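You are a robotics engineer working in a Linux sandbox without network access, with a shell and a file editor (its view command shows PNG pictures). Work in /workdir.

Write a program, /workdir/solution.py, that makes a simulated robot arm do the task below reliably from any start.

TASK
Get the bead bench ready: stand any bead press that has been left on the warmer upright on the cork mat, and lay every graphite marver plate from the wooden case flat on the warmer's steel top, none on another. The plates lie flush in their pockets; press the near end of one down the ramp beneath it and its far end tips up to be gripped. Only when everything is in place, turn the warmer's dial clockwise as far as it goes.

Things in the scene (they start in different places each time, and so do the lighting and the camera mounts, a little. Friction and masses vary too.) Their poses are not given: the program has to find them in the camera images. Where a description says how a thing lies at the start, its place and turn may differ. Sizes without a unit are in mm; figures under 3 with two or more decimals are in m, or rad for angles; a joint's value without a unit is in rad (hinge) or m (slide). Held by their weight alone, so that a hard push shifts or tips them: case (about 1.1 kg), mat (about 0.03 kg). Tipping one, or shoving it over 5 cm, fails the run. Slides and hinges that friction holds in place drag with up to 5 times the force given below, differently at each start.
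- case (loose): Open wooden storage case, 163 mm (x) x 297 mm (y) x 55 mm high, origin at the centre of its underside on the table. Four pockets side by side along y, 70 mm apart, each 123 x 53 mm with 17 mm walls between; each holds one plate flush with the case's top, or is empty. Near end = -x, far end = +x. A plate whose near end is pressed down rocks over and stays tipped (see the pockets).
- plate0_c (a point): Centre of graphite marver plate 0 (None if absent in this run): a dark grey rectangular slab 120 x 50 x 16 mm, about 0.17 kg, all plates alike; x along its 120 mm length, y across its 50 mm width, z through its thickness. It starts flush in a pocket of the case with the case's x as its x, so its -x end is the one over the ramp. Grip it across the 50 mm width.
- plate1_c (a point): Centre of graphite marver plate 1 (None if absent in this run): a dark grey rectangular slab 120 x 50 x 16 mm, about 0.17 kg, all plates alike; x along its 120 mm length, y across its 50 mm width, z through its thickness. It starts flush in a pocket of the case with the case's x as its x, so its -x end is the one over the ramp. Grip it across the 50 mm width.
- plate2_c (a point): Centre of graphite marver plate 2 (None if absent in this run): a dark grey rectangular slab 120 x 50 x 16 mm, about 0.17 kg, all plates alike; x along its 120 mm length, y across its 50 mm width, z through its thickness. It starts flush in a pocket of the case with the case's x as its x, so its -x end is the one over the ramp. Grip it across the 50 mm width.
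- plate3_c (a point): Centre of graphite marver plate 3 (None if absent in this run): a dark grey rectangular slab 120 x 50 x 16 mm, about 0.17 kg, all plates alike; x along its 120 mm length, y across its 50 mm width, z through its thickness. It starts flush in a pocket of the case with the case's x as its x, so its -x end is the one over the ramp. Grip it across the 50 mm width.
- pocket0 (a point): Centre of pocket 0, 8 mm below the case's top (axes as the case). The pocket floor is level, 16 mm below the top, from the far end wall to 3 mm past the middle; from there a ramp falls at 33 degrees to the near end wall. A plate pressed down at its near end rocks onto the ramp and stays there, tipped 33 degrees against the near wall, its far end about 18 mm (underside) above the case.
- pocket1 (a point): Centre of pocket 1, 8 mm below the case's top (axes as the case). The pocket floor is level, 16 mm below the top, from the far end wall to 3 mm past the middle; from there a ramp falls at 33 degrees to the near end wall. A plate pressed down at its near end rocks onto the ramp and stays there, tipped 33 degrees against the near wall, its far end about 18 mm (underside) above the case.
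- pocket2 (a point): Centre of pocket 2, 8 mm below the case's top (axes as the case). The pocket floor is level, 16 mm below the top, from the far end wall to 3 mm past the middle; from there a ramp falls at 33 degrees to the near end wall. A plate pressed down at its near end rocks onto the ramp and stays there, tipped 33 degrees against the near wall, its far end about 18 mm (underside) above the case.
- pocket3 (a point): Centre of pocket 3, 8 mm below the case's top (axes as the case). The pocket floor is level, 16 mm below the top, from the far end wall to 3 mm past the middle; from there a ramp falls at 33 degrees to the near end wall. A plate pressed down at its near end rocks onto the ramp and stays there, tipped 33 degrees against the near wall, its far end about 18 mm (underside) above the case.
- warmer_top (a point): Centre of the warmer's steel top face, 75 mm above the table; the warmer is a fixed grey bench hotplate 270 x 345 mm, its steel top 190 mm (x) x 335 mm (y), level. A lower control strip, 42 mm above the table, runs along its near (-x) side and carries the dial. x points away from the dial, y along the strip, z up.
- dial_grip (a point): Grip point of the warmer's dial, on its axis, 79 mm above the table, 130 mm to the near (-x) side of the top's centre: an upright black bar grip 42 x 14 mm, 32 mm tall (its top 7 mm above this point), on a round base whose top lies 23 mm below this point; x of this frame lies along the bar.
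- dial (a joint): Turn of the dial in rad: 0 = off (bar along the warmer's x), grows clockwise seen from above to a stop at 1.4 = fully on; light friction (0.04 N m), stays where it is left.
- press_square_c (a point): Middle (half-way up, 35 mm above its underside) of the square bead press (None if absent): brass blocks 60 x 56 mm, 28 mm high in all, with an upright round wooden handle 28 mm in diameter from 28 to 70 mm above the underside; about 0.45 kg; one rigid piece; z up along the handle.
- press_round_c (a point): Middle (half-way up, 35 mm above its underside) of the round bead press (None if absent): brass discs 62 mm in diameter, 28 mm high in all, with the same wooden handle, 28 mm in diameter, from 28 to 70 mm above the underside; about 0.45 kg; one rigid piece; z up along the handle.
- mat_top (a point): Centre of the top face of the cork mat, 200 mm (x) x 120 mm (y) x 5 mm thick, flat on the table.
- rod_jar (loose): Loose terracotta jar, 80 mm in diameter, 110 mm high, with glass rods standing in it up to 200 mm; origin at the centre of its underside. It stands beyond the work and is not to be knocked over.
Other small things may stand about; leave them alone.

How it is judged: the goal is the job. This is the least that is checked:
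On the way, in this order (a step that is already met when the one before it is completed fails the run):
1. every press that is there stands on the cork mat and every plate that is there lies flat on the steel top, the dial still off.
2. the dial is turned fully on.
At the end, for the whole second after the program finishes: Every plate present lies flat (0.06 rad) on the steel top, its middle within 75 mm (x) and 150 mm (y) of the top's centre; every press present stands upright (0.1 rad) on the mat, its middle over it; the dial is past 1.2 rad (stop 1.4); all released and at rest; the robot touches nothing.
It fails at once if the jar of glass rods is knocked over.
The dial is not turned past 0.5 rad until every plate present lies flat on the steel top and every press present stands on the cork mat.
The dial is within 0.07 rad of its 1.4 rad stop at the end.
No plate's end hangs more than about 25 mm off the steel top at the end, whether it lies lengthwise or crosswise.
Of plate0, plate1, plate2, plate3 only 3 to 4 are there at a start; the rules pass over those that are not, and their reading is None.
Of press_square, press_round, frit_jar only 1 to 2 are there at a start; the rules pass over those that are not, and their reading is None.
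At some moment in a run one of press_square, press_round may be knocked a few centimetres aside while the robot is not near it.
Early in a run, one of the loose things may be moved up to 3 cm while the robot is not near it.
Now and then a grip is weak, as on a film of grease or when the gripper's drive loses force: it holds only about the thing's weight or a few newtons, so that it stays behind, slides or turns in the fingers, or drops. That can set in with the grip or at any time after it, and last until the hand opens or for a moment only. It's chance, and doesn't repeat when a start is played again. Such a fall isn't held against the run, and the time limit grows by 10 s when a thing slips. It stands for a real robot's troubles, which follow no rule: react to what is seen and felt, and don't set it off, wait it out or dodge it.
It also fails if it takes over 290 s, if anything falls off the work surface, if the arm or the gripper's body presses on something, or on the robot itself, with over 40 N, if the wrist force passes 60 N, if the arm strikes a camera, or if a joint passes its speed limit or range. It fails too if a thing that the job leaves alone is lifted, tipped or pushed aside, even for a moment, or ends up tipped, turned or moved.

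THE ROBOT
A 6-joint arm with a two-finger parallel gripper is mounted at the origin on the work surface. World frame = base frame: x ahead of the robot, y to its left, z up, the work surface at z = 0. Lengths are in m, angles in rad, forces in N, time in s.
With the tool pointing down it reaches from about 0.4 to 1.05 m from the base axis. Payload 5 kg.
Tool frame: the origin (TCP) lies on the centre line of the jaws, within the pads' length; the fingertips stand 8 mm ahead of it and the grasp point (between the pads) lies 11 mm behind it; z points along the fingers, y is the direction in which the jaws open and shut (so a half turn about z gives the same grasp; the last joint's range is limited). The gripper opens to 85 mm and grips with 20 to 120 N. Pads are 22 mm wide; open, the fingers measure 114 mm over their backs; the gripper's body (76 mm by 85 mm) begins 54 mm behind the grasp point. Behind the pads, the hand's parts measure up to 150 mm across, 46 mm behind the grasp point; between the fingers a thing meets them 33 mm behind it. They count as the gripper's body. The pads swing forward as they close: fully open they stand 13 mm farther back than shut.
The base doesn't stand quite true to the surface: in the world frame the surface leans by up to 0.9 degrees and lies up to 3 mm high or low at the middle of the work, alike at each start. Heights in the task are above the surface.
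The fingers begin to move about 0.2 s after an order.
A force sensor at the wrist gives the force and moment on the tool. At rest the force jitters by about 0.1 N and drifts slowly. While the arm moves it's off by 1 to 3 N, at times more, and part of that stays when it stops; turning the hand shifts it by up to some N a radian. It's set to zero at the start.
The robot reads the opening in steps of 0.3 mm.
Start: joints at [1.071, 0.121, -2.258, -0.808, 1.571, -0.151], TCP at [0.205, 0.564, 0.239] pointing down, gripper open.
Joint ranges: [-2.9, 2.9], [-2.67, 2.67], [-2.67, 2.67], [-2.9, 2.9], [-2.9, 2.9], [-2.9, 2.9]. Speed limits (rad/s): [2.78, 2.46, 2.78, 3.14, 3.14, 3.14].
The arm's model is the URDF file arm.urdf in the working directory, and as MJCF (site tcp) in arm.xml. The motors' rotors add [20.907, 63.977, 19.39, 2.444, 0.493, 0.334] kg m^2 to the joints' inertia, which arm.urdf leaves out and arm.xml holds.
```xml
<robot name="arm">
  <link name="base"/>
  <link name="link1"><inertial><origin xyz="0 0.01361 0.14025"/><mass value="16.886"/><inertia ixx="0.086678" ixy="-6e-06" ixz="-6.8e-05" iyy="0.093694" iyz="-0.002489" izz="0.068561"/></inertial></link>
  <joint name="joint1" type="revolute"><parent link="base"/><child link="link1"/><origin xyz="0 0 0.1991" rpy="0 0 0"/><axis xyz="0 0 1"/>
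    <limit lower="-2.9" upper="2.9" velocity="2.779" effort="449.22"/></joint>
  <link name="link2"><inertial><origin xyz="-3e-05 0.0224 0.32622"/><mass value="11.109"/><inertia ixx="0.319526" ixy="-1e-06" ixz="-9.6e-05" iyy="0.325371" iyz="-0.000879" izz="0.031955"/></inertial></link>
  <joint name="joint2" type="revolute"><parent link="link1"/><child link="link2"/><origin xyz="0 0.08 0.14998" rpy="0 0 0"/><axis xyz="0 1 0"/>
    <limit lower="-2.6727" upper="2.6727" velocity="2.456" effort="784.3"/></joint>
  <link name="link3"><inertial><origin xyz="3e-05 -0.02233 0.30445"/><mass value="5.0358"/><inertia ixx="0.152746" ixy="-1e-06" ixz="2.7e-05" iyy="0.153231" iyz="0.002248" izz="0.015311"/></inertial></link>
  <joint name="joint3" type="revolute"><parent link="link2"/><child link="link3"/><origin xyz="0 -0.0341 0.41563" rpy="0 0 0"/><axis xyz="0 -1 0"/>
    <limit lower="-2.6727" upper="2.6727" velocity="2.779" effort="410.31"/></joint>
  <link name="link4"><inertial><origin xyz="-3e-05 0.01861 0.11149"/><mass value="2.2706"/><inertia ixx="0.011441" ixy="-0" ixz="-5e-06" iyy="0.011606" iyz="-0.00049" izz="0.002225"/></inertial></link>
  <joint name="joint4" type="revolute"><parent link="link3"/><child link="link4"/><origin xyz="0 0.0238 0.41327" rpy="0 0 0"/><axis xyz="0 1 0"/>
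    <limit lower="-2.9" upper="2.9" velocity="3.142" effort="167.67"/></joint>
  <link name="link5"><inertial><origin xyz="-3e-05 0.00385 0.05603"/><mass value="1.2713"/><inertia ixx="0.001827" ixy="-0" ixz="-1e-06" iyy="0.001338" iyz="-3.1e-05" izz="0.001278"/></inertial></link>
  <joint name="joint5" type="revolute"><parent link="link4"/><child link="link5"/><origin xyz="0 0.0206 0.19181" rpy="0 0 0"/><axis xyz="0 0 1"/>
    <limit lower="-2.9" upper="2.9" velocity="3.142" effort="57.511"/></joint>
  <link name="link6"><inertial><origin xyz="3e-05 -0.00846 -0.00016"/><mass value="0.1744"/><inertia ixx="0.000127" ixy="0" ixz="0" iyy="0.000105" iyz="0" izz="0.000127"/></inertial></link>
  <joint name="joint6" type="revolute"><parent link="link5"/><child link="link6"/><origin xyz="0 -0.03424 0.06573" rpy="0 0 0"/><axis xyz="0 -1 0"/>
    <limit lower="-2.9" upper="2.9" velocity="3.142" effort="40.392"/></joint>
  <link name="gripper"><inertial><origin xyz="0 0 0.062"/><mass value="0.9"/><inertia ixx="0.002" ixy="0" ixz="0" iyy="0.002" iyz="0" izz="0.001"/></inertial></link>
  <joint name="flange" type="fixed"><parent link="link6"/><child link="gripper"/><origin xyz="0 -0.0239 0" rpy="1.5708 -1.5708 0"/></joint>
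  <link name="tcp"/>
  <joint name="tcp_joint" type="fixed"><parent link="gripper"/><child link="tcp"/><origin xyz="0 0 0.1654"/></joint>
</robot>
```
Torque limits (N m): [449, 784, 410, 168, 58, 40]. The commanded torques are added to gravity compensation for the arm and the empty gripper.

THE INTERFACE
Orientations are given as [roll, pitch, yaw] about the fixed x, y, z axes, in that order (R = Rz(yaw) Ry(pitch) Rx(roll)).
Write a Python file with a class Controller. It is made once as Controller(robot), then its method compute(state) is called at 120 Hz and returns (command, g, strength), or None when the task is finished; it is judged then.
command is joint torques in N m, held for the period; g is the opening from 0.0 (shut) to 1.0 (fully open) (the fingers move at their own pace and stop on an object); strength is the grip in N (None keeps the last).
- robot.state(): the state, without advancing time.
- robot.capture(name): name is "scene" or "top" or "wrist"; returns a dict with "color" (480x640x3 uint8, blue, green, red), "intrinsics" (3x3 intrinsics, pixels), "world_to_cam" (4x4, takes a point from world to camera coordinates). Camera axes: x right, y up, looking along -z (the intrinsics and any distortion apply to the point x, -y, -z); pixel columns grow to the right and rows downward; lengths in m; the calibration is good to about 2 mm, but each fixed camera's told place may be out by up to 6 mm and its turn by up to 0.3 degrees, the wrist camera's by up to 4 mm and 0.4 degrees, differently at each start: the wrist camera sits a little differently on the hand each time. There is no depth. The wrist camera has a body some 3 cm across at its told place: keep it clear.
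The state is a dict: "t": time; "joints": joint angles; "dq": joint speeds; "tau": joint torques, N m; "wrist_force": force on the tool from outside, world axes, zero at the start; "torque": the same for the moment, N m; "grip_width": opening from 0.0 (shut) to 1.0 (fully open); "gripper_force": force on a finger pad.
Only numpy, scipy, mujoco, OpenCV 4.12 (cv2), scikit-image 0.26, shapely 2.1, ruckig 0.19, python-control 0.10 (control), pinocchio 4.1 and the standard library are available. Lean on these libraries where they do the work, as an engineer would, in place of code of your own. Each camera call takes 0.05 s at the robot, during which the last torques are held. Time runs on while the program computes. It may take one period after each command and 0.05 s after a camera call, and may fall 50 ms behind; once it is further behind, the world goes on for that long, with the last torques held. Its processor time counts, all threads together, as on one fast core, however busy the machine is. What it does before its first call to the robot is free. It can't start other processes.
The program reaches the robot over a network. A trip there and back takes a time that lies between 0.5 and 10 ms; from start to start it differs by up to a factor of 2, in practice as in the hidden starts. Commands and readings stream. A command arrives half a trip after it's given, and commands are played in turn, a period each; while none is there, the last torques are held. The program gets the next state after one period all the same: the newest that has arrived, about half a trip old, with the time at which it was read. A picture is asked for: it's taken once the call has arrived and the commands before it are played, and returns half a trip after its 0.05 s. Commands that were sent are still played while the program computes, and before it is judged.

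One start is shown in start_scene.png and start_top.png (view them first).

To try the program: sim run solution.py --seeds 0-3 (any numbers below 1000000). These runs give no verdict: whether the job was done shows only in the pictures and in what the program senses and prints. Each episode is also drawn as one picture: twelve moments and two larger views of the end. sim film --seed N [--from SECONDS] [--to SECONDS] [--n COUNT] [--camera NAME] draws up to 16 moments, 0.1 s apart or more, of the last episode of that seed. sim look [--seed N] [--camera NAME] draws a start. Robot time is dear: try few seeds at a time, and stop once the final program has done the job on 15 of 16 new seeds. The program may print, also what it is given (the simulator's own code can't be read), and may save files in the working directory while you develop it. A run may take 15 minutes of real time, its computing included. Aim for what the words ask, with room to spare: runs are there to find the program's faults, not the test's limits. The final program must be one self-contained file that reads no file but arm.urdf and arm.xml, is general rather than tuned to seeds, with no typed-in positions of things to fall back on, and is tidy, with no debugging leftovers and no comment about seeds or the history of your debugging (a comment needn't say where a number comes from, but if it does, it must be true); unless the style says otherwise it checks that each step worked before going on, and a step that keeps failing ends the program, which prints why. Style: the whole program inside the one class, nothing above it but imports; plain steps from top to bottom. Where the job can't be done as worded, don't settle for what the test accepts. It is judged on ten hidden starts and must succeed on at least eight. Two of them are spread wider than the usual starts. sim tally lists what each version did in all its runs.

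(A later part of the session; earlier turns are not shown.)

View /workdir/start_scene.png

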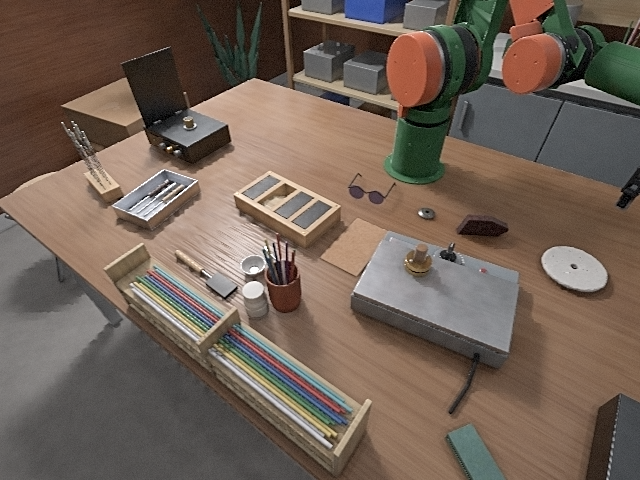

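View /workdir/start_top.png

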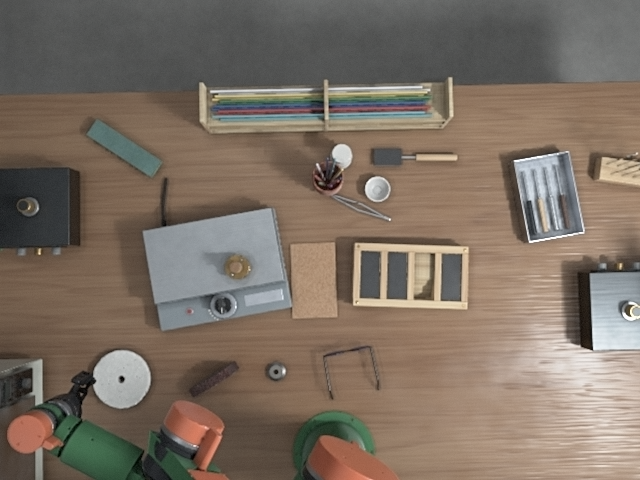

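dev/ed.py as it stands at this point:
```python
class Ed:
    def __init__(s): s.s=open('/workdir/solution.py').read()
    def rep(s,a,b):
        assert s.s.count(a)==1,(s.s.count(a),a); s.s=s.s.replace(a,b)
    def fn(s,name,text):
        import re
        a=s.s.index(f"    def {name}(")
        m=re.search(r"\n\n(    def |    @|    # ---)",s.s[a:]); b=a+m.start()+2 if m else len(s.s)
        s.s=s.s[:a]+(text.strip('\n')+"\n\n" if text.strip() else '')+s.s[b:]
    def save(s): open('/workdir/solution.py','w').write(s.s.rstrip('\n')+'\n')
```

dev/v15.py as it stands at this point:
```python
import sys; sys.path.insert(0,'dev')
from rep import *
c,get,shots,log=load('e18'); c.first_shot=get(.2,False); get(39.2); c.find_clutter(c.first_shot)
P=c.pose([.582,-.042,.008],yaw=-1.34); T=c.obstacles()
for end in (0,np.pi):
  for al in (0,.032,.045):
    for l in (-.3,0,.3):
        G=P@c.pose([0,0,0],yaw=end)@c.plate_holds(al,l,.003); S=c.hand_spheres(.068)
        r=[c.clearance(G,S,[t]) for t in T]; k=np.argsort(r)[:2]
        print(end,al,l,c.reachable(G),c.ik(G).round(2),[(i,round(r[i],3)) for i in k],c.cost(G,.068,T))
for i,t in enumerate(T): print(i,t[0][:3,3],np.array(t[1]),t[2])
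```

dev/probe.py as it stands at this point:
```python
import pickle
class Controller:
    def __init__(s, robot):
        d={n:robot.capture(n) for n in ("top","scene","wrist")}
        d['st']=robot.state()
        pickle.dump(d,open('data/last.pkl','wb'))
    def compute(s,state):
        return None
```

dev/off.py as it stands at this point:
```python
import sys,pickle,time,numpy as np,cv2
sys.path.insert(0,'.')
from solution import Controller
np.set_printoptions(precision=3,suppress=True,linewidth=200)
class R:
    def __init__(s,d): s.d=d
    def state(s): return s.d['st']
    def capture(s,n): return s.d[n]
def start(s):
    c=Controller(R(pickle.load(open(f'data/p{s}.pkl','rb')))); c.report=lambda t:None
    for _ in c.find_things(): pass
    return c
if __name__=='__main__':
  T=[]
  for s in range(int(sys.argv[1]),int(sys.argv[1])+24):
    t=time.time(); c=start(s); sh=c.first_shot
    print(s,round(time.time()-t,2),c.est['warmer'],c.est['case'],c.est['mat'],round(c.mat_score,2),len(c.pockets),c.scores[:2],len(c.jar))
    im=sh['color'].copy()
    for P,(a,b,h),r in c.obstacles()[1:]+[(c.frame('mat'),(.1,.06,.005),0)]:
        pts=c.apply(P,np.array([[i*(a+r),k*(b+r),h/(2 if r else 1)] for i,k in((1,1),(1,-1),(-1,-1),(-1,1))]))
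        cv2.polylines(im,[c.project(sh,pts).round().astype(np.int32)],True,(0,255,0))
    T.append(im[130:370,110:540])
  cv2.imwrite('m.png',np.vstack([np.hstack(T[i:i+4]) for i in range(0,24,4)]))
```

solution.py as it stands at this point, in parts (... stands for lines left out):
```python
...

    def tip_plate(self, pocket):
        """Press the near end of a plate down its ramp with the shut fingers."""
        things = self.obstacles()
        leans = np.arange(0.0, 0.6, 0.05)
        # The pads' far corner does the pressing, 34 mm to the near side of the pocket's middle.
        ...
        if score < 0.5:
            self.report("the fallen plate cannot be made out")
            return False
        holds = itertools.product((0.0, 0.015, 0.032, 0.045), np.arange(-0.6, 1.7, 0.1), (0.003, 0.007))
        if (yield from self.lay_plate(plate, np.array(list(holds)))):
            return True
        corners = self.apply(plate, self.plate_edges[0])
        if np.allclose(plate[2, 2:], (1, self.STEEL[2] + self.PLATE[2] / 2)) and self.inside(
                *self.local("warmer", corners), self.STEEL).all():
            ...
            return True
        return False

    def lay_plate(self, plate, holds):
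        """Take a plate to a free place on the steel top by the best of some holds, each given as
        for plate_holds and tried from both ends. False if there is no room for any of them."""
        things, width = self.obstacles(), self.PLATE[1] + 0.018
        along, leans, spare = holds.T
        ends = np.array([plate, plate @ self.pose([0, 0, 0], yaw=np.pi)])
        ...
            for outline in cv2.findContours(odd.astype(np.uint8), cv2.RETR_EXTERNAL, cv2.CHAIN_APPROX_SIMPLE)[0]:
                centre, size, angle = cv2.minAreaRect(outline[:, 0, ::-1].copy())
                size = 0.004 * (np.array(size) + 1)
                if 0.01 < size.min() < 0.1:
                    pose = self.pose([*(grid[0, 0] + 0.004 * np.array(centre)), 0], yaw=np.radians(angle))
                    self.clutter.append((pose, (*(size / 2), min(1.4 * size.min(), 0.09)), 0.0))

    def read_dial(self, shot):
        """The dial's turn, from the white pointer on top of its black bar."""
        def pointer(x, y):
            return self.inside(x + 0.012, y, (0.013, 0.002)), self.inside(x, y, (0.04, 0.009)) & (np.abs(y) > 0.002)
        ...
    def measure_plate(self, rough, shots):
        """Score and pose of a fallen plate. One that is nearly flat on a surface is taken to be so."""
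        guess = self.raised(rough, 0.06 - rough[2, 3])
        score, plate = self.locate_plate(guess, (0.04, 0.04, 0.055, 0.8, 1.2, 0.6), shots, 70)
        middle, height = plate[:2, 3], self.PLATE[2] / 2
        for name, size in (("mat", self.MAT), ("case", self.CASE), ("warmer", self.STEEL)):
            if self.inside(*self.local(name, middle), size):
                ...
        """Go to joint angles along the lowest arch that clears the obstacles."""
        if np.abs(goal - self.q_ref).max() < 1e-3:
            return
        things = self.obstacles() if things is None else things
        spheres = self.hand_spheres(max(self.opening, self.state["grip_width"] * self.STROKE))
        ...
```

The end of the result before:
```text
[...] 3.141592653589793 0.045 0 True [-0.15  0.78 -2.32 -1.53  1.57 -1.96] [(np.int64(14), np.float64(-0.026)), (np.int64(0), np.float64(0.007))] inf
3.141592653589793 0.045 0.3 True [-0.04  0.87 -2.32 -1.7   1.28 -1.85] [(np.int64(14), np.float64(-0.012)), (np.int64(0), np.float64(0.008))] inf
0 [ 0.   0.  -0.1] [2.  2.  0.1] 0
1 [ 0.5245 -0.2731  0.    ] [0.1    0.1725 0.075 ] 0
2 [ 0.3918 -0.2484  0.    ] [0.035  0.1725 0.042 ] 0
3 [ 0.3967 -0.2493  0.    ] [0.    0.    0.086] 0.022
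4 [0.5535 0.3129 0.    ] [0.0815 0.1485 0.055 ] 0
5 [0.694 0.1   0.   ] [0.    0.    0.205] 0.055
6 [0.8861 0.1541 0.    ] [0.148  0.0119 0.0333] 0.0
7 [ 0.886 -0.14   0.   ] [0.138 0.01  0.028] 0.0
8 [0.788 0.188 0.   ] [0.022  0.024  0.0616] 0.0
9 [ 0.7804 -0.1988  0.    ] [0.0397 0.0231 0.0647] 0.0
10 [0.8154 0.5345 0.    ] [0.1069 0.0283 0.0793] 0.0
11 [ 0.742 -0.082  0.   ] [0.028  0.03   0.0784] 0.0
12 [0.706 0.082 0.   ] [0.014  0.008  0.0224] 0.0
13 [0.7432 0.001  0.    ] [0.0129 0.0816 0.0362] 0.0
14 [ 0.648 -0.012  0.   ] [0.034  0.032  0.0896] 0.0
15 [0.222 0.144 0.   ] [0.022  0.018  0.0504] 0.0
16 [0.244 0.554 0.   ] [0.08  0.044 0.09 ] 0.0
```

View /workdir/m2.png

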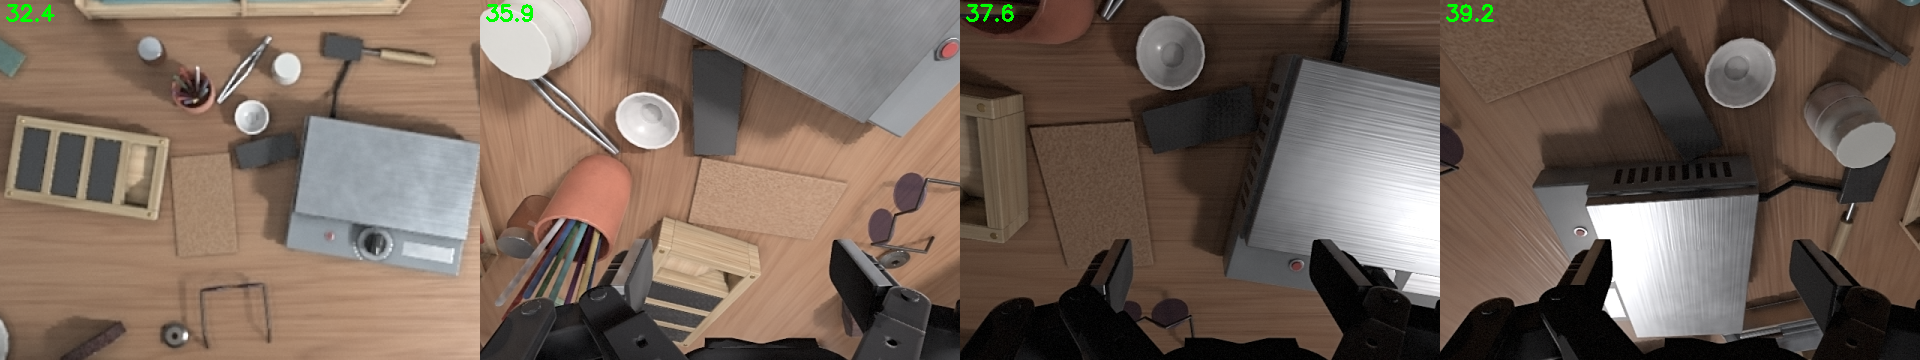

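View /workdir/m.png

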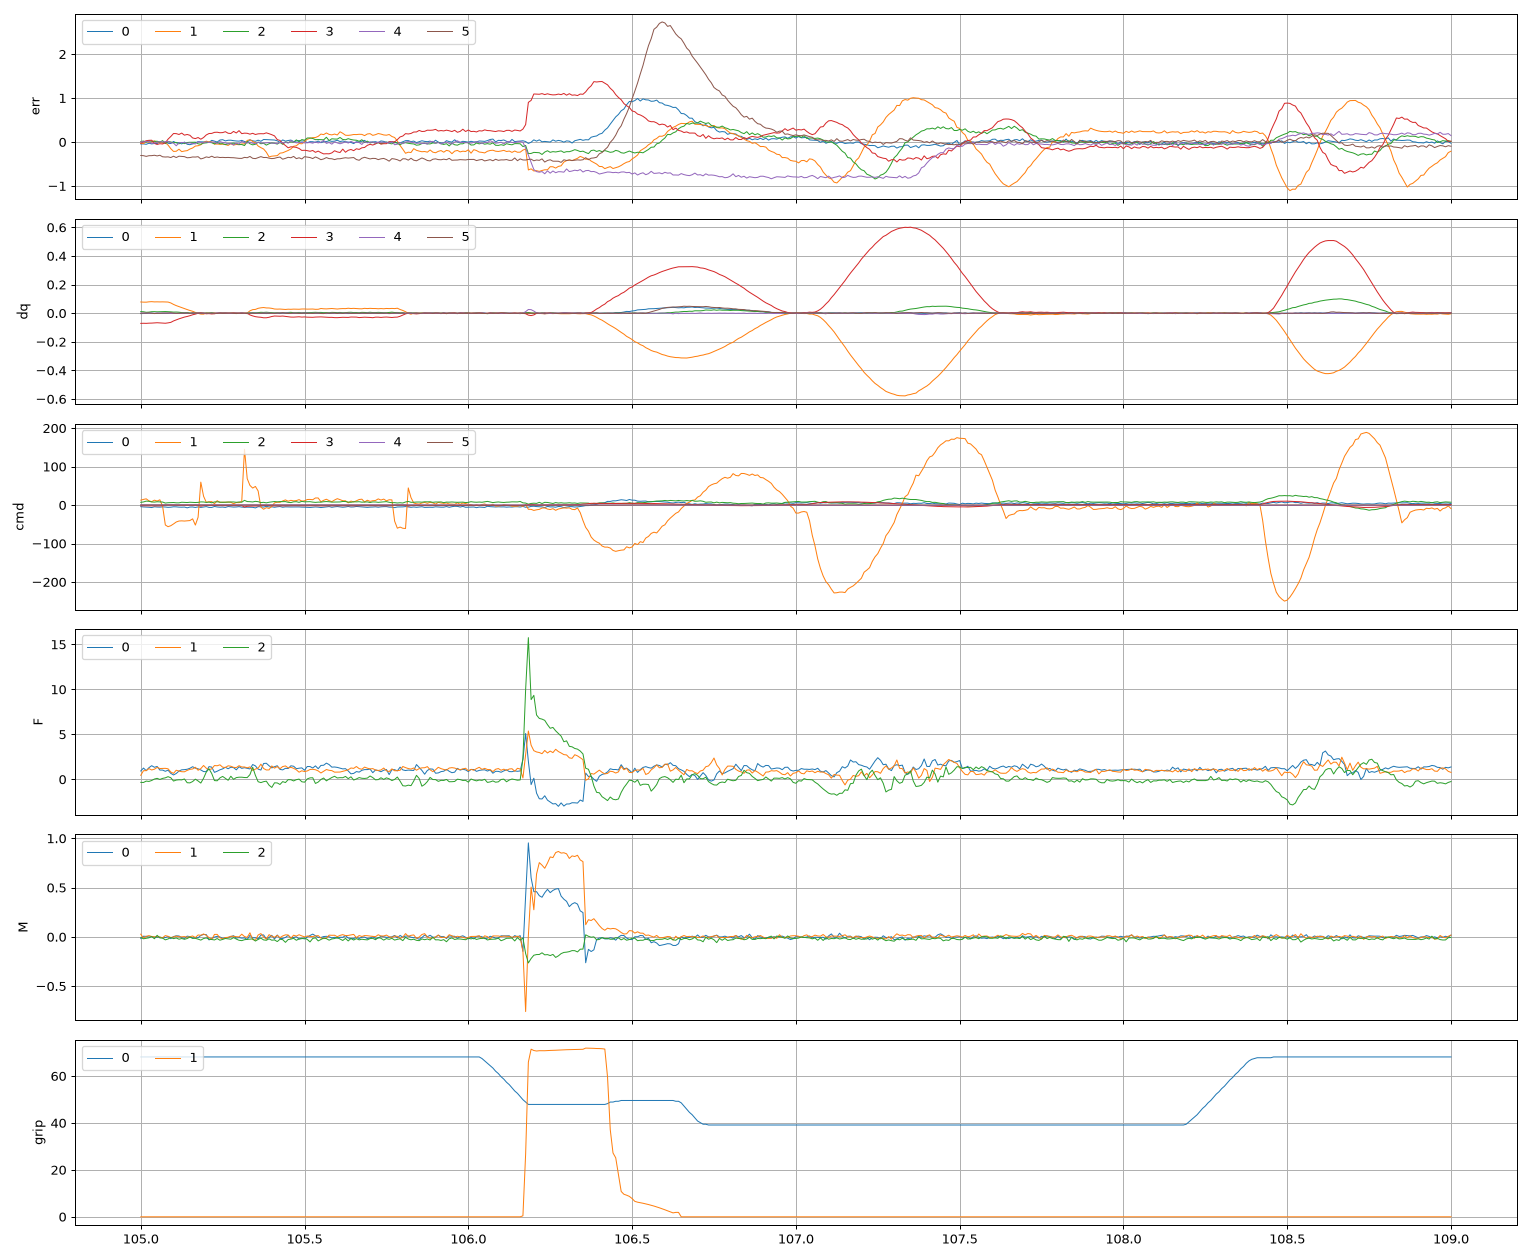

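```bash
cd /workdir; cat > /tmp/e.py <<'E'
import sys; sys.path.insert(0,'dev')
from ed import Ed
e=Ed()
e.rep('''                if 0.01 < size.min() < 0.1:
                    pose = self.pose([*(grid[0, 0] + 0.004 * np.array(centre)), 0], yaw=np.radians(angle))
                    self.clutter.append((pose, (*(size / 2), min(1.4 * size.min(), 0.09)), 0.0))
''','''                if 0.01 < size.min() < 0.1:
                    # Their heights are unknown: round things count as tall, long ones as low.
                    pose = self.pose([*(grid[0, 0] + 0.004 * np.array(centre)), 0], yaw=np.radians(angle))
                    radius = size.min() / 2 if size.min() > 0.7 * size.max() else 0.0
                    self.clutter.append((pose, (*(size / 2 - radius), 0.07 if radius else 0.02), radius))
''')
e.rep('''        score, plate = self.locate_plate(guess, (0.04, 0.04, 0.055, 0.8, 1.2, 0.6), shots, 70)
''','''        score, plate = max((self.locate_plate(guess, (0.04, 0.04, 0.055, 0.8, pitch, 0.6), shots, 60)
                            for pitch in (0.4, 1.3)), key=lambda fit: fit[0])
''')
e.rep('''    def lay_plate(self, plate, holds):''','''    def lay_plate(self, plate, holds, width=0.068):''')
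e.rep("things, width = self.obstacles(), self.PLATE[1] + 0.018","things = self.obstacles()")
e.rep('''        holds = itertools.product((0.0, 0.015, 0.032, 0.045), np.arange(-0.6, 1.7, 0.1), (0.003, 0.007))
        if (yield from self.lay_plate(plate, np.array(list(holds)))):
            return True
''','''        holds = itertools.product((0.0, 0.012, 0.024, 0.035, 0.046), np.arange(-0.6, 1.7, 0.1), (0.003, 0.007))
        holds = np.array(list(holds))
        for width in (0.070, 0.059):
            if (yield from self.lay_plate(plate, holds, width)):
                return True
''')
e.save()
E
python /tmp/e.py; python dev/v15.py | grep -v inf | head
for s in $(seq 24 47); do sim run dev/probe.py --seeds $s >/dev/null; mv data/last.pkl data/p$s.pkl; done; OMP_NUM_THREADS=1 python dev/off.py 24
cat > dev/dry.py <<'E'
import sys; sys.path.insert(0,'dev')
from off import *
import copy
class Dry(Controller):
    def report(s,t): pass
    def run(s,path,seconds,stop=None,steady=False,braking=0.0):
        Q=path(np.linspace(0,1,25)); P=s.fk(Q); S=s.hand_spheres(max(s.opening,.02)); nm=s.stage
        s.rec.append((nm,s.clearance(P,S,s.jar).min(),s.clearance(P,S[S[:,3]>.01],s.obstacles()).min(),np.abs(Q).max(0),np.abs(Q[0]-s.q_ref).max()))
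        s.q_ref=Q[-1]; s.state=dict(s.state,joints=Q[-1]); return False; yield
    def settle_fingers(s): return; yield
    def hold(s,t): return; yield
    def holding(s,z): return True
    def take(s,c): return None; yield
    def refine_press(s,sh,p): return p
def go(g):
    try:
        while 1: next(g)
    except StopIteration as e: return e.value
rng=np.random.default_rng(1); wide=float(sys.argv[1]); bad=0
for n in range(48):
    c0=start(n)
    for rep in range(1 if wide==0 else 2):
        c=copy.copy(c0); c.__class__=Dry; c.est=copy.deepcopy(c0.est); c.rec=[]; c.laid=[]; c.stood=[]; c.presses=list(c.presses); del c.report
        W=c.frame('warmer')
        for k in('case','mat','warmer'): c.est[k]+=rng.uniform(-1,1,3)*[wide*(.6 if k=='warmer' else 1),wide*.3,wide*3]
        c.presses=[c.frame('warmer')@np.linalg.inv(W)@p for p in c.presses]
        try:
            c.stage='calib'
            for name,z,d,t,l in(('case',.055,.3,-1.1,.15),('case',.055,.28,0,.5),('case',.055,.3,1.3,.15),('warmer',.075,.36,0,.1)):
                go(c.look_at((c.frame(name)@[0,0,z,1])[:3],d,c.est[name][2]+t,l))
            for p in list(c.presses):
                go(c.travel(c.q_park)); c.stage='press'; go(c.move_press(p)); c.presses.append(c.pose([*c.stood[-1],.005]))
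            for y in c.POCKET_Y:
                c.stage='park'; go(c.travel(c.q_park)); K=c.frame('case')@c.pose([0,y,.055]); c.stage='look'; go(c.look_at(K[:3,3],.21,c.est['case'][2]))
                c.stage='tip'; go(c.tip_plate(K)); go(c.look_at(K[:3,3],.21,c.est['case'][2])); c.stage='lay'
                if not go(c.lay_plate(K@c.pose([-.008,0,-.01],pitch=-c.RAMP),np.array([(0.032,c.RAMP+l,.0015) for l in np.arange(0,.51,.05)]))): raise RuntimeError('lay %s'%y)
            c.stage='dial'; go(c.travel(c.q_park)); ce=c.apply(c.frame('warmer'),c.DIAL); go(c.look_at(ce,.19,c.est['warmer'][2])); T=c.least_tilt(c.hand(ce,c.est['warmer'][2],0)); err='tilt %.2f'%np.arccos(T[2,2]) if T[2,2]<.998 else ''
        except RuntimeError as e: err='FAIL '+str(e)+str(c.est['case'])+str(c.jar[0][0][:2,3]); bad+=1
        j=min(c.rec,key=lambda r:r[1]); b=min(c.rec,key=lambda r:r[2]); q=np.max([r[3] for r in c.rec],0); jump=max(c.rec,key=lambda r:r[4])
        if err or j[1]<.02 or b[2]<.006 or jump[4]>.003 or q[2]>2.65 or q[5]>2.82: print(n,'jar',j[0],round(j[1],3),'body',b[0],round(b[2],3),q.round(2),'jump',jump[0],round(jump[4],3),err)
print('bad',bad)
E
export OMP_NUM_THREADS=1; python dev/dry.py 0 > /tmp/a & python dev/dry.py 0.04 > /tmp/b; wait; cat /tmp/a /tmp/b
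```

View /workdir/m.png

```text
0 [ 0.   0.  -0.1] [2.  2.  0.1] 0
1 [ 0.5245 -0.2731  0.    ] [0.1    0.1725 0.075 ] 0
2 [ 0.3918 -0.2484  0.    ] [0.035  0.1725 0.042 ] 0
3 [ 0.3967 -0.2493  0.    ] [0.    0.    0.086] 0.022
4 [0.5535 0.3129 0.    ] [0.0815 0.1485 0.055 ] 0
5 [0.694 0.1   0.   ] [0.    0.    0.205] 0.055
6 [0.8861 0.1541 0.    ] [0.148  0.0119 0.02  ] 0.0
7 [ 0.886 -0.14   0.   ] [0.138 0.01  0.02 ] 0.0
8 [0.788 0.188 0.   ] [0.    0.002 0.07 ] 0.022
9 [ 0.7804 -0.1988  0.    ] [0.0397 0.0231 0.02  ] 0.0
24 0.98 [0.532 0.279 0.209] [ 0.454 -0.248 -0.157] [0.434 0.    0.   ] 0.86 4 [0.88, 0.85] 1
25 1.0 [ 0.512 -0.291 -0.209] [ 0.466  0.224 -0.105] [ 0.59  -0.028  0.   ] 0.67 4 [0.85, 0.14] 1
26 1.03 [ 0.529 -0.275  0.157] [ 0.446  0.328 -0.209] [0.534 0.032 0.052] 0.74 3 [0.83, 0.12] 1
27 0.99 [ 0.516  0.273 -0.209] [ 0.562 -0.32   0.157] [ 0.478  0.032 -0.052] 0.79 3 [0.97, 0.13] 1
28 0.98 [ 0.529 -0.275  0.157] [0.522 0.344 0.209] [0.454 0.02  0.052] 0.9 3 [0.91, 0.1] 1
29 0.96 [ 0.517 -0.272  0.105] [ 0.538  0.252 -0.052] [ 0.494 -0.032  0.052] 0.71 3 [0.89, 0.88] 1
30 1.01 [ 0.525  0.279 -0.157] [ 0.442 -0.356 -0.209] [0.554 0.004 0.052] 0.85 3 [0.13, 0.13] 1
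31 0.97 [ 0.521 -0.268  0.105] [0.422 0.312 0.157] [0.482 0.052 0.   ] 0.88 4 [0.96, 0.95] 1
32 1.01 [ 0.529 -0.284 -0.105] [0.578 0.304 0.157] [0.45  0.024 0.   ] 0.88 3 [0.98, 0.98] 1
33 1.01 [ 0.512 -0.283 -0.209] [0.402 0.308 0.   ] [ 0.414  0.068 -0.052] 0.81 3 [0.98, 0.94] 1
34 1.11 [ 0.509  0.263 -0.157] [ 0.406 -0.388  0.   ] [ 0.474 -0.016 -0.052] 0.85 4 [0.83, 0.12] 1
35 1.01 [ 0.525  0.271 -0.157] [ 0.426 -0.364  0.262] [ 0.466 -0.048  0.   ] 0.85 4 [0.88, 0.11] 1
36 1.01 [ 0.501 -0.287  0.157] [0.55  0.276 0.314] [ 0.418 -0.012 -0.052] 0.89 4 [0.82, 0.06] 1
37 1.02 [ 0.537 -0.28   0.   ] [ 0.53   0.264 -0.314] [ 0.534 -0.04   0.   ] 0.6 4 [0.74, 0.11] 1
38 1.05 [ 0.545  0.282 -0.052] [ 0.442 -0.332 -0.157] [ 0.466 -0.032  0.052] 0.85 3 [0.1, 0.1] 1
39 1.0 [ 0.525 -0.268  0.105] [ 0.526  0.352 -0.209] [ 0.438  0.072 -0.052] 0.89 4 [0.95, 0.11] 1
40 1.03 [ 0.509  0.268 -0.105] [ 0.386 -0.352 -0.419] [ 0.49  -0.072  0.   ] 0.86 4 [0.98, 0.19] 1
41 1.0 [ 0.505  0.272 -0.105] [ 0.498 -0.376 -0.681] [ 0.574 -0.06   0.   ] 0.89 3 [0.94, 0.27] 1
42 1.06 [0.533 0.262 0.052] [ 0.546 -0.304  0.209] [ 0.494 -0.008  0.   ] 0.69 4 [0.85, 0.15] 1
43 1.02 [ 0.525 -0.266  0.052] [ 0.53   0.252 -0.262] [ 0.418 -0.016 -0.052] 0.86 3 [0.94, 0.09] 1
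44 1.02 [ 0.537 -0.283  0.157] [ 0.57   0.208 -0.576] [ 0.518 -0.064  0.   ] 0.64 4 [0.91, 0.91] 1
45 0.99 [ 0.517 -0.292 -0.105] [ 0.442  0.38  -0.052] [0.506 0.076 0.   ] 0.88 3 [0.89, 0.25] 1
46 1.0 [ 0.529  0.276 -0.105] [ 0.506 -0.248  0.157] [ 0.47   0.004 -0.052] 0.8 3 [0.89, 0.86] 1
47 1.01 [ 0.521 -0.275  0.157] [0.366 0.324 0.209] [0.55  0.008 0.   ] 0.89 4 [0.96, 0.14] 1
0 jar dial 0.005 body tip 0.001 [1.07 0.86 2.65 2.01 1.98 2.12] jump tip 0.001 
1 jar lay 0.104 body tip 0.001 [1.07 0.67 2.64 1.68 2.15 1.74] jump lay 0.0 
2 jar park 0.027 body tip 0.001 [1.07 0.99 2.63 2.26 1.92 2.29] jump lay 0.0 
3 jar lay 0.069 body tip 0.001 [1.07 0.68 2.64 1.69 2.15 2.05] jump lay 0.0 
4 jar look 0.025 body tip 0.001 [1.07 0.69 2.62 1.55 1.66 1.72] jump lay 0.0 
5 jar lay 0.014 body tip 0.001 [1.11 0.69 2.63 1.67 2.15 2.02] jump lay 0.0 
6 jar lay 0.005 body tip 0.001 [1.07 0.73 2.63 1.62 2.15 2.05] jump lay 0.0 
7 jar look 0.067 body tip 0.001 [1.12 0.68 2.61 1.67 2.15 1.97] jump lay 0.0 
8 jar look 0.055 body tip 0.001 [1.07 0.67 2.64 1.69 2.15 2.17] jump lay 0.0 
9 jar park 0.041 body tip 0.001 [1.07 0.88 2.62 2.03 1.96 2.16] jump lay 0.0 
10 jar park 0.026 body tip 0.002 [1.07 0.84 2.64 1.96 1.98 2.1 ] jump lay 0.0 
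11 jar park 0.03 body tip 0.001 [1.07 1.02 2.64 2.31 1.91 2.33] jump lay 0.0 
12 jar dial 0.056 body tip 0.001 [1.08 0.68 2.63 1.66 2.15 1.79] jump lay 0.0 
13 jar lay 0.025 body tip 0.001 [1.07 0.71 2.62 1.67 2.15 2.26] jump lay 0.0 
14 jar look 0.026 body tip 0.001 [1.07 0.71 2.64 1.6  2.15 2.07] jump lay 0.0 
15 jar lay 0.013 body tip 0.001 [1.07 0.67 2.64 1.68 2.15 1.77] jump lay 0.0 
16 jar park 0.026 body tip 0.001 [1.07 0.88 2.64 2.04 1.96 2.15] jump lay 0.0 
17 jar look 0.025 body tip 0.001 [1.07 0.68 2.63 1.64 2.15 2.15] jump lay 0.0 
18 jar dial 0.03 body tip 0.001 [1.07 0.74 2.64 1.55 2.04 1.81] jump lay 0.0 
19 jar lay 0.051 body tip 0.001 [1.08 0.66 2.64 1.66 2.14 1.78] jump lay 0.0 
20 jar park 0.029 body tip 0.001 [1.07 0.97 2.63 2.22 1.93 2.29] jump lay 0.0 
21 jar tip 0.015 body tip 0.001 [1.07 0.74 2.63 1.71 2.02 1.94] jump lay 0.0 
22 jar park 0.026 body tip 0.001 [1.07 0.97 2.64 2.22 1.93 2.27] jump lay 0.0 
23 jar park 0.027 body tip 0.001 [1.07 0.98 2.64 2.24 1.93 2.28] jump lay 0.0 
24 jar press 0.032 body tip 0.001 [1.07 0.66 2.64 1.65 2.14 1.77] jump lay 0.0 
25 jar park 0.037 body tip 0.001 [1.07 0.71 2.64 1.63 2.03 1.86] jump lay 0.0 
26 jar park 0.027 body tip 0.001 [1.07 0.98 2.64 2.22 1.92 2.3 ] jump lay 0.0 
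27 jar look 0.026 body tip 0.001 [1.07 0.75 2.64 1.7  2.14 2.08] jump lay 0.0 
28 jar park 0.027 body tip 0.001 [1.07 0.98 2.64 2.22 1.92 2.3 ] jump lay 0.0 
29 jar park 0.027 body tip 0.001 [1.07 0.95 2.64 2.17 1.94 2.24] jump lay 0.0 
30 jar look 0.062 body tip 0.001 [1.07 0.69 2.63 1.66 2.15 1.89] jump lay 0.0 
31 jar park 0.027 body tip 0.001 [1.07 0.94 2.64 2.15 1.94 2.23] jump lay 0.0 
32 jar park 0.034 body tip 0.001 [1.07 0.75 2.64 1.76 2.01 1.97] jump lay 0.0 
33 jar park 0.026 body tip 0.001 [1.07 0.7  2.64 1.69 2.03 1.85] jump lay 0.0 
34 jar lay 0.057 body tip 0.001 [1.1  0.69 2.63 1.67 2.15 2.19] jump lay 0.0 
35 jar look 0.05 body tip 0.001 [1.07 0.7  2.64 1.69 2.15 2.39] jump lay 0.0 
36 jar park 0.027 body tip 0.001 [1.07 1.04 2.64 2.35 1.9  2.35] jump lay 0.0 
37 jar park 0.026 body tip 0.001 [1.07 0.83 2.64 1.92 1.98 2.09] jump lay 0.0 
38 jar lay 0.064 body tip 0.001 [1.07 0.69 2.64 1.63 2.15 1.91] jump lay 0.0 
39 jar park 0.029 body tip 0.001 [1.07 0.93 2.62 2.14 1.94 2.22] jump lay 0.0 
40 jar lay 0.095 body tip 0.001 [1.15 0.66 2.62 1.64 2.15 1.77] jump lay 0.0 
41 jar lay 0.16 body tip 0.001 [1.07 0.68 2.62 1.55 2.15 1.78] jump lay 0.0 
42 jar look 0.05 body tip 0.001 [1.07 0.73 2.64 1.62 2.15 2.13] jump lay 0.0 
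43 jar park 0.032 body tip 0.001 [1.07 0.88 2.64 2.04 1.96 2.15] jump lay 0.0 
44 jar park 0.03 body tip 0.001 [1.07 1.23 2.64 2.56 1.92 2.54] jump lay 0.0 
45 jar park 0.026 body tip 0.001 [1.07 0.77 2.64 1.81 2.   2.  ] jump lay 0.0 
46 jar look 0.074 body tip 0.001 [1.07 0.68 2.64 1.7  2.15 2.03] jump lay 0.0 
47 jar park 0.025 body tip 0.001 [1.07 0.99 2.64 2.25 1.92 2.31] jump lay 0.0 
bad 0
0 jar dial -0.004 body dial -0.004 [1.07 0.85 2.64 1.97 1.98 2.12] jump lay 0.0 
0 jar dial 0.012 body tip 0.001 [1.07 0.91 2.64 2.04 2.02 2.1 ] jump lay 0.0 
1 jar lay 0.097 body tip 0.001 [1.08 0.68 2.64 1.61 2.15 1.84] jump lay 0.0 
1 jar lay 0.101 body tip 0.001 [1.07 0.67 2.64 1.68 2.15 1.89] jump lay 0.0 
2 jar park 0.03 body tip 0.001 [1.07 1.07 2.64 2.38 1.89 2.41] jump lay 0.0 
2 jar park 0.04 body tip 0.001 [1.07 1.04 2.64 2.33 1.9  2.39] jump lay 0.0 
3 jar lay 0.079 body tip 0.001 [1.07 0.8  2.63 1.82 2.15 2.32] jump lay 0.0 tilt 0.07
3 jar calib 0.113 body press 0.037 [1.07 0.64 2.64 1.49 1.62 1.97] jump press 0.0 FAIL there is no room for the hand to move the press[ 0.48  -0.256  0.052][ 0.766 -0.132]
4 jar calib 0.03 body tip 0.001 [1.07 0.71 2.62 1.64 2.15 1.78] jump lay 0.0 
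4 jar park 0.021 body tip 0.001 [1.07 0.68 2.62 1.62 2.15 1.82] jump lay 0.0 
5 jar look 0.029 body tip 0.001 [1.09 0.7  2.64 1.62 2.15 1.98] jump lay 0.0 
5 jar calib 0.031 body tip 0.001 [1.08 0.69 2.63 1.63 2.15 1.97] jump lay 0.0 
6 jar calib 0.027 body tip 0.001 [1.07 0.76 2.64 1.62 2.15 1.97] jump lay 0.0 FAIL lay 0.105[ 0.626 -0.242  0.203][ 0.694 -0.028]
6 jar lay 0.005 body tip 0.001 [1.07 0.73 2.64 1.68 2.15 2.04] jump lay 0.0 
7 jar lay 0.071 body tip 0.001 [1.17 0.67 2.64 1.63 2.15 1.97] jump lay 0.0 
7 jar look 0.057 body tip 0.001 [1.07 0.7  2.64 1.65 2.15 2.04] jump lay 0.0 
8 jar look 0.062 body tip 0.001 [1.07 0.68 2.64 1.7  2.15 2.11] jump lay 0.0 
8 jar look 0.031 body tip 0.001 [1.07 0.69 2.64 1.61 2.15 2.21] jump lay 0.0 
9 jar park 0.031 body tip 0.001 [1.07 0.95 2.62 2.19 1.94 2.23] jump lay 0.0 
9 jar park 0.035 body tip 0.001 [1.07 0.82 2.61 1.92 1.98 2.07] jump lay 0.0 
10 jar park 0.028 body tip 0.001 [1.07 0.89 2.64 2.03 1.95 2.2 ] jump lay 0.0 
10 jar park 0.026 body tip 0.002 [1.07 0.84 2.64 1.96 1.98 2.1 ] jump lay 0.0 
11 jar dial 0.027 body tip 0.001 [1.07 1.   2.64 2.27 1.94 2.33] jump lay 0.0 
11 jar dial 0.027 body tip 0.001 [1.07 1.02 2.64 2.3  1.91 2.35] jump lay 0.0 
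12 jar lay 0.049 body tip 0.001 [1.14 0.67 2.64 1.64 2.15 1.9 ] jump lay 0.0 
12 jar dial 0.037 body tip 0.001 [1.07 0.66 2.61 1.64 2.15 1.69] jump lay 0.0 
13 jar look 0.025 body tip 0.001 [1.07 0.74 2.64 1.66 2.15 2.26] jump lay 0.0 
13 jar look 0.03 body tip 0.001 [1.07 0.72 2.62 1.64 2.15 2.21] jump lay 0.0 
14 jar look 0.033 body tip 0.001 [1.07 0.7  2.6  1.61 2.15 1.99] jump lay 0.0 
14 jar look 0.034 body tip 0.001 [1.07 0.72 2.64 1.6  2.15 1.93] jump lay 0.0 
15 jar park 0.034 body tip 0.001 [1.07 0.7  2.64 1.66 2.14 1.88] jump lay 0.0 
15 jar lay 0.039 body tip 0.001 [1.07 0.67 2.64 1.68 2.15 1.69] jump lay 0.0 
16 jar park 0.026 body tip 0.001 [1.07 0.82 2.64 1.93 1.98 2.07] jump lay 0.0 
16 jar park 0.026 body tip 0.001 [1.07 0.9  2.64 2.08 1.96 2.17] jump lay 0.0 
17 jar press 0.025 body tip 0.001 [1.07 0.7  2.64 1.68 2.15 2.19] jump lay 0.0 
17 jar press 0.022 body tip 0.001 [1.07 0.71 2.64 1.69 2.14 2.13] jump lay 0.0 
18 jar park 0.035 body tip 0.001 [1.07 0.73 2.61 1.71 2.02 1.91] jump lay 0.0 
18 jar dial 0.029 body tip 0.001 [1.07 0.72 2.63 1.57 2.04 1.85] jump lay 0.0 
19 jar lay 0.066 body tip 0.001 [1.12 0.67 2.63 1.69 2.15 1.82] jump lay 0.0 
19 jar lay 0.059 body tip 0.001 [1.07 0.67 2.63 1.68 2.15 1.69] jump lay 0.0 
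20 jar park 0.032 body tip 0.001 [1.07 0.99 2.63 2.26 1.92 2.29] jump lay 0.0 
20 jar park 0.028 body tip 0.001 [1.07 1.09 2.62 2.42 1.88 2.45] jump lay 0.0 
21 jar park 0.007 body tip 0.001 [1.07 0.73 2.62 1.7  2.02 1.92] jump lay 0.0 
21 jar tip 0.011 body tip 0.001 [1.07 0.74 2.63 1.56 2.04 1.86] jump lay 0.0 
22 jar park 0.027 body tip 0.001 [1.07 1.01 2.64 2.29 1.91 2.34] jump lay 0.0 
22 jar park 0.026 body tip 0.001 [1.07 0.89 2.64 2.08 1.96 2.14] jump lay 0.0 
23 jar press 0.026 body tip 0.002 [1.07 0.95 2.64 2.17 1.95 2.25] jump lay 0.0 
23 jar park 0.024 body tip 0.001 [1.07 1.05 2.64 2.33 1.92 2.29] jump lay 0.0 
24 jar look 0.033 body tip 0.001 [1.07 0.67 2.64 1.66 2.15 1.8 ] jump lay 0.0 
24 jar press 0.031 body tip 0.001 [1.07 0.69 2.64 1.66 2.15 1.68] jump lay 0.0 
25 jar park 0.044 body tip 0.001 [1.07 0.68 2.64 1.65 2.11 1.68] jump lay 0.0 
25 jar park 0.029 body tip 0.001 [1.07 0.72 2.64 1.7  2.02 1.91] jump lay 0.0 
26 jar park 0.026 body tip 0.001 [1.07 1.02 2.64 2.29 1.9  2.38] jump lay 0.0 
26 jar park 0.029 body tip 0.001 [1.07 1.09 2.64 2.43 1.91 2.42] jump tip 0.0 
27 jar look 0.038 body tip 0.001 [1.07 0.72 2.61 1.65 2.15 2.08] jump lay 0.0 
27 jar lay 0.029 body tip 0.001 [1.07 0.76 2.64 1.64 2.15 1.95] jump lay 0.0 
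28 jar park 0.027 body tip 0.001 [1.07 1.04 2.63 2.34 1.9  2.38] jump lay 0.0 
28 jar park 0.023 body tip 0.001 [1.07 1.06 2.61 2.37 1.89 2.41] jump lay 0.0 
29 jar park 0.026 body tip 0.001 [1.07 0.91 2.64 2.11 1.95 2.18] jump lay 0.0 
29 jar park 0.034 body tip 0.001 [1.07 0.99 2.59 2.23 1.91 2.34] jump lay 0.0 
30 jar look 0.049 body tip 0.001 [1.07 0.73 2.64 1.68 2.14 1.92] jump lay 0.0 
30 jar look 0.069 body tip 0.001 [1.08 0.73 2.65 1.7  2.14 1.98] jump lay 0.0 
31 jar park 0.026 body tip 0.001 [1.07 0.95 2.64 2.17 1.94 2.25] jump lay 0.0 
31 jar park 0.028 body tip 0.001 [1.07 0.86 2.64 2.02 1.97 2.12] jump lay 0.0 
32 jar park 0.026 body tip 0.001 [1.07 0.76 2.61 1.75 2.01 1.98] jump lay 0.0 
32 jar park 0.032 body tip 0.001 [1.07 0.74 2.63 1.64 2.03 1.87] jump lay 0.0 
33 jar park 0.026 body tip 0.001 [1.07 0.75 2.64 1.8  2.   1.97] jump lay 0.0 
33 jar park 0.029 body tip 0.001 [1.07 0.76 2.64 1.82 2.   1.98] jump lay 0.0 
34 jar look 0.053 body tip 0.001 [1.07 0.7  2.64 1.7  2.15 2.24] jump lay 0.0 tilt 0.08
34 jar lay 0.061 body tip 0.001 [1.13 0.69 2.64 1.62 2.15 2.14] jump lay 0.0 
35 jar lay 0.052 body tip 0.001 [1.07 0.74 2.64 1.79 2.14 2.43] jump lay 0.0 
35 jar lay 0.046 body tip 0.001 [1.07 0.71 2.63 1.67 2.15 2.51] jump lay 0.0 
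36 jar park 0.028 body tip 0.001 [1.07 0.98 2.64 2.24 1.93 2.26] jump lay 0.0 
36 jar lay 0.026 body tip 0.001 [1.07 1.24 2.64 2.63 1.88 2.44] jump lay 0.0 
37 jar park 0.027 body tip 0.001 [1.07 0.82 2.63 1.92 1.98 2.07] jump lay 0.0 
37 jar park 0.027 body tip 0.001 [1.07 0.86 2.61 1.95 1.97 2.15] jump lay 0.0 
38 jar lay 0.069 body tip 0.001 [1.07 0.68 2.63 1.63 2.15 1.96] jump lay 0.0 
38 jar look 0.061 body tip 0.001 [1.07 0.75 2.59 1.75 2.14 1.97] jump lay 0.0 
39 jar park 0.026 body tip 0.001 [1.07 1.02 2.63 2.3  1.91 2.33] jump lay 0.0 
39 jar park 0.027 body tip 0.001 [1.07 1.1  2.64 2.42 1.91 2.34] jump lay 0.0 
40 jar look 0.106 body tip 0.001 [1.14 0.66 2.64 1.64 2.15 1.84] jump lay 0.0 tilt 0.10
40 jar lay 0.071 body tip 0.001 [1.12 0.7  2.64 1.74 2.14 1.88] jump lay 0.0 
41 jar lay 0.171 body tip 0.001 [1.07 0.68 2.62 1.5  2.15 1.7 ] jump lay 0.0 tilt 0.08
41 jar lay 0.156 body tip 0.001 [1.07 0.73 2.63 1.74 2.14 1.93] jump lay 0.0 
42 jar look 0.029 body tip 0.001 [1.07 0.76 2.62 1.6  2.15 2.19] jump lay 0.0 
42 jar look 0.058 body tip 0.001 [1.07 0.72 2.64 1.67 2.15 2.24] jump lay 0.0 
43 jar park 0.03 body tip 0.001 [1.07 0.82 2.64 1.94 1.98 2.07] jump lay 0.0 
43 jar park 0.032 body tip 0.001 [1.07 0.95 2.63 2.19 1.94 2.23] jump lay 0.0 
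44 jar park 0.027 body tip 0.001 [1.07 1.12 2.63 2.39 1.98 2.38] jump lay 0.0 
44 jar park 0.025 body tip 0.001 [1.07 1.27 2.64 2.63 1.97 2.68] jump lay 0.0 
45 jar park 0.03 body tip 0.001 [1.07 0.75 2.63 1.8  2.01 1.96] jump lay 0.0 
45 jar park 0.029 body tip 0.001 [1.07 0.82 2.62 1.94 1.98 2.06] jump lay 0.0 
46 jar lay 0.081 body tip 0.001 [1.07 0.7  2.64 1.76 2.15 2.13] jump lay 0.0 
46 jar lay 0.061 body tip 0.001 [1.07 0.67 2.64 1.68 2.15 2.03] jump lay 0.0 
47 jar park 0.025 body tip 0.001 [1.07 0.96 2.64 2.21 1.94 2.24] jump lay 0.0 
47 jar park 0.027 body tip 0.001 [1.07 0.93 2.64 2.15 1.98 2.21] jump lay 0.0 
bad 2
```

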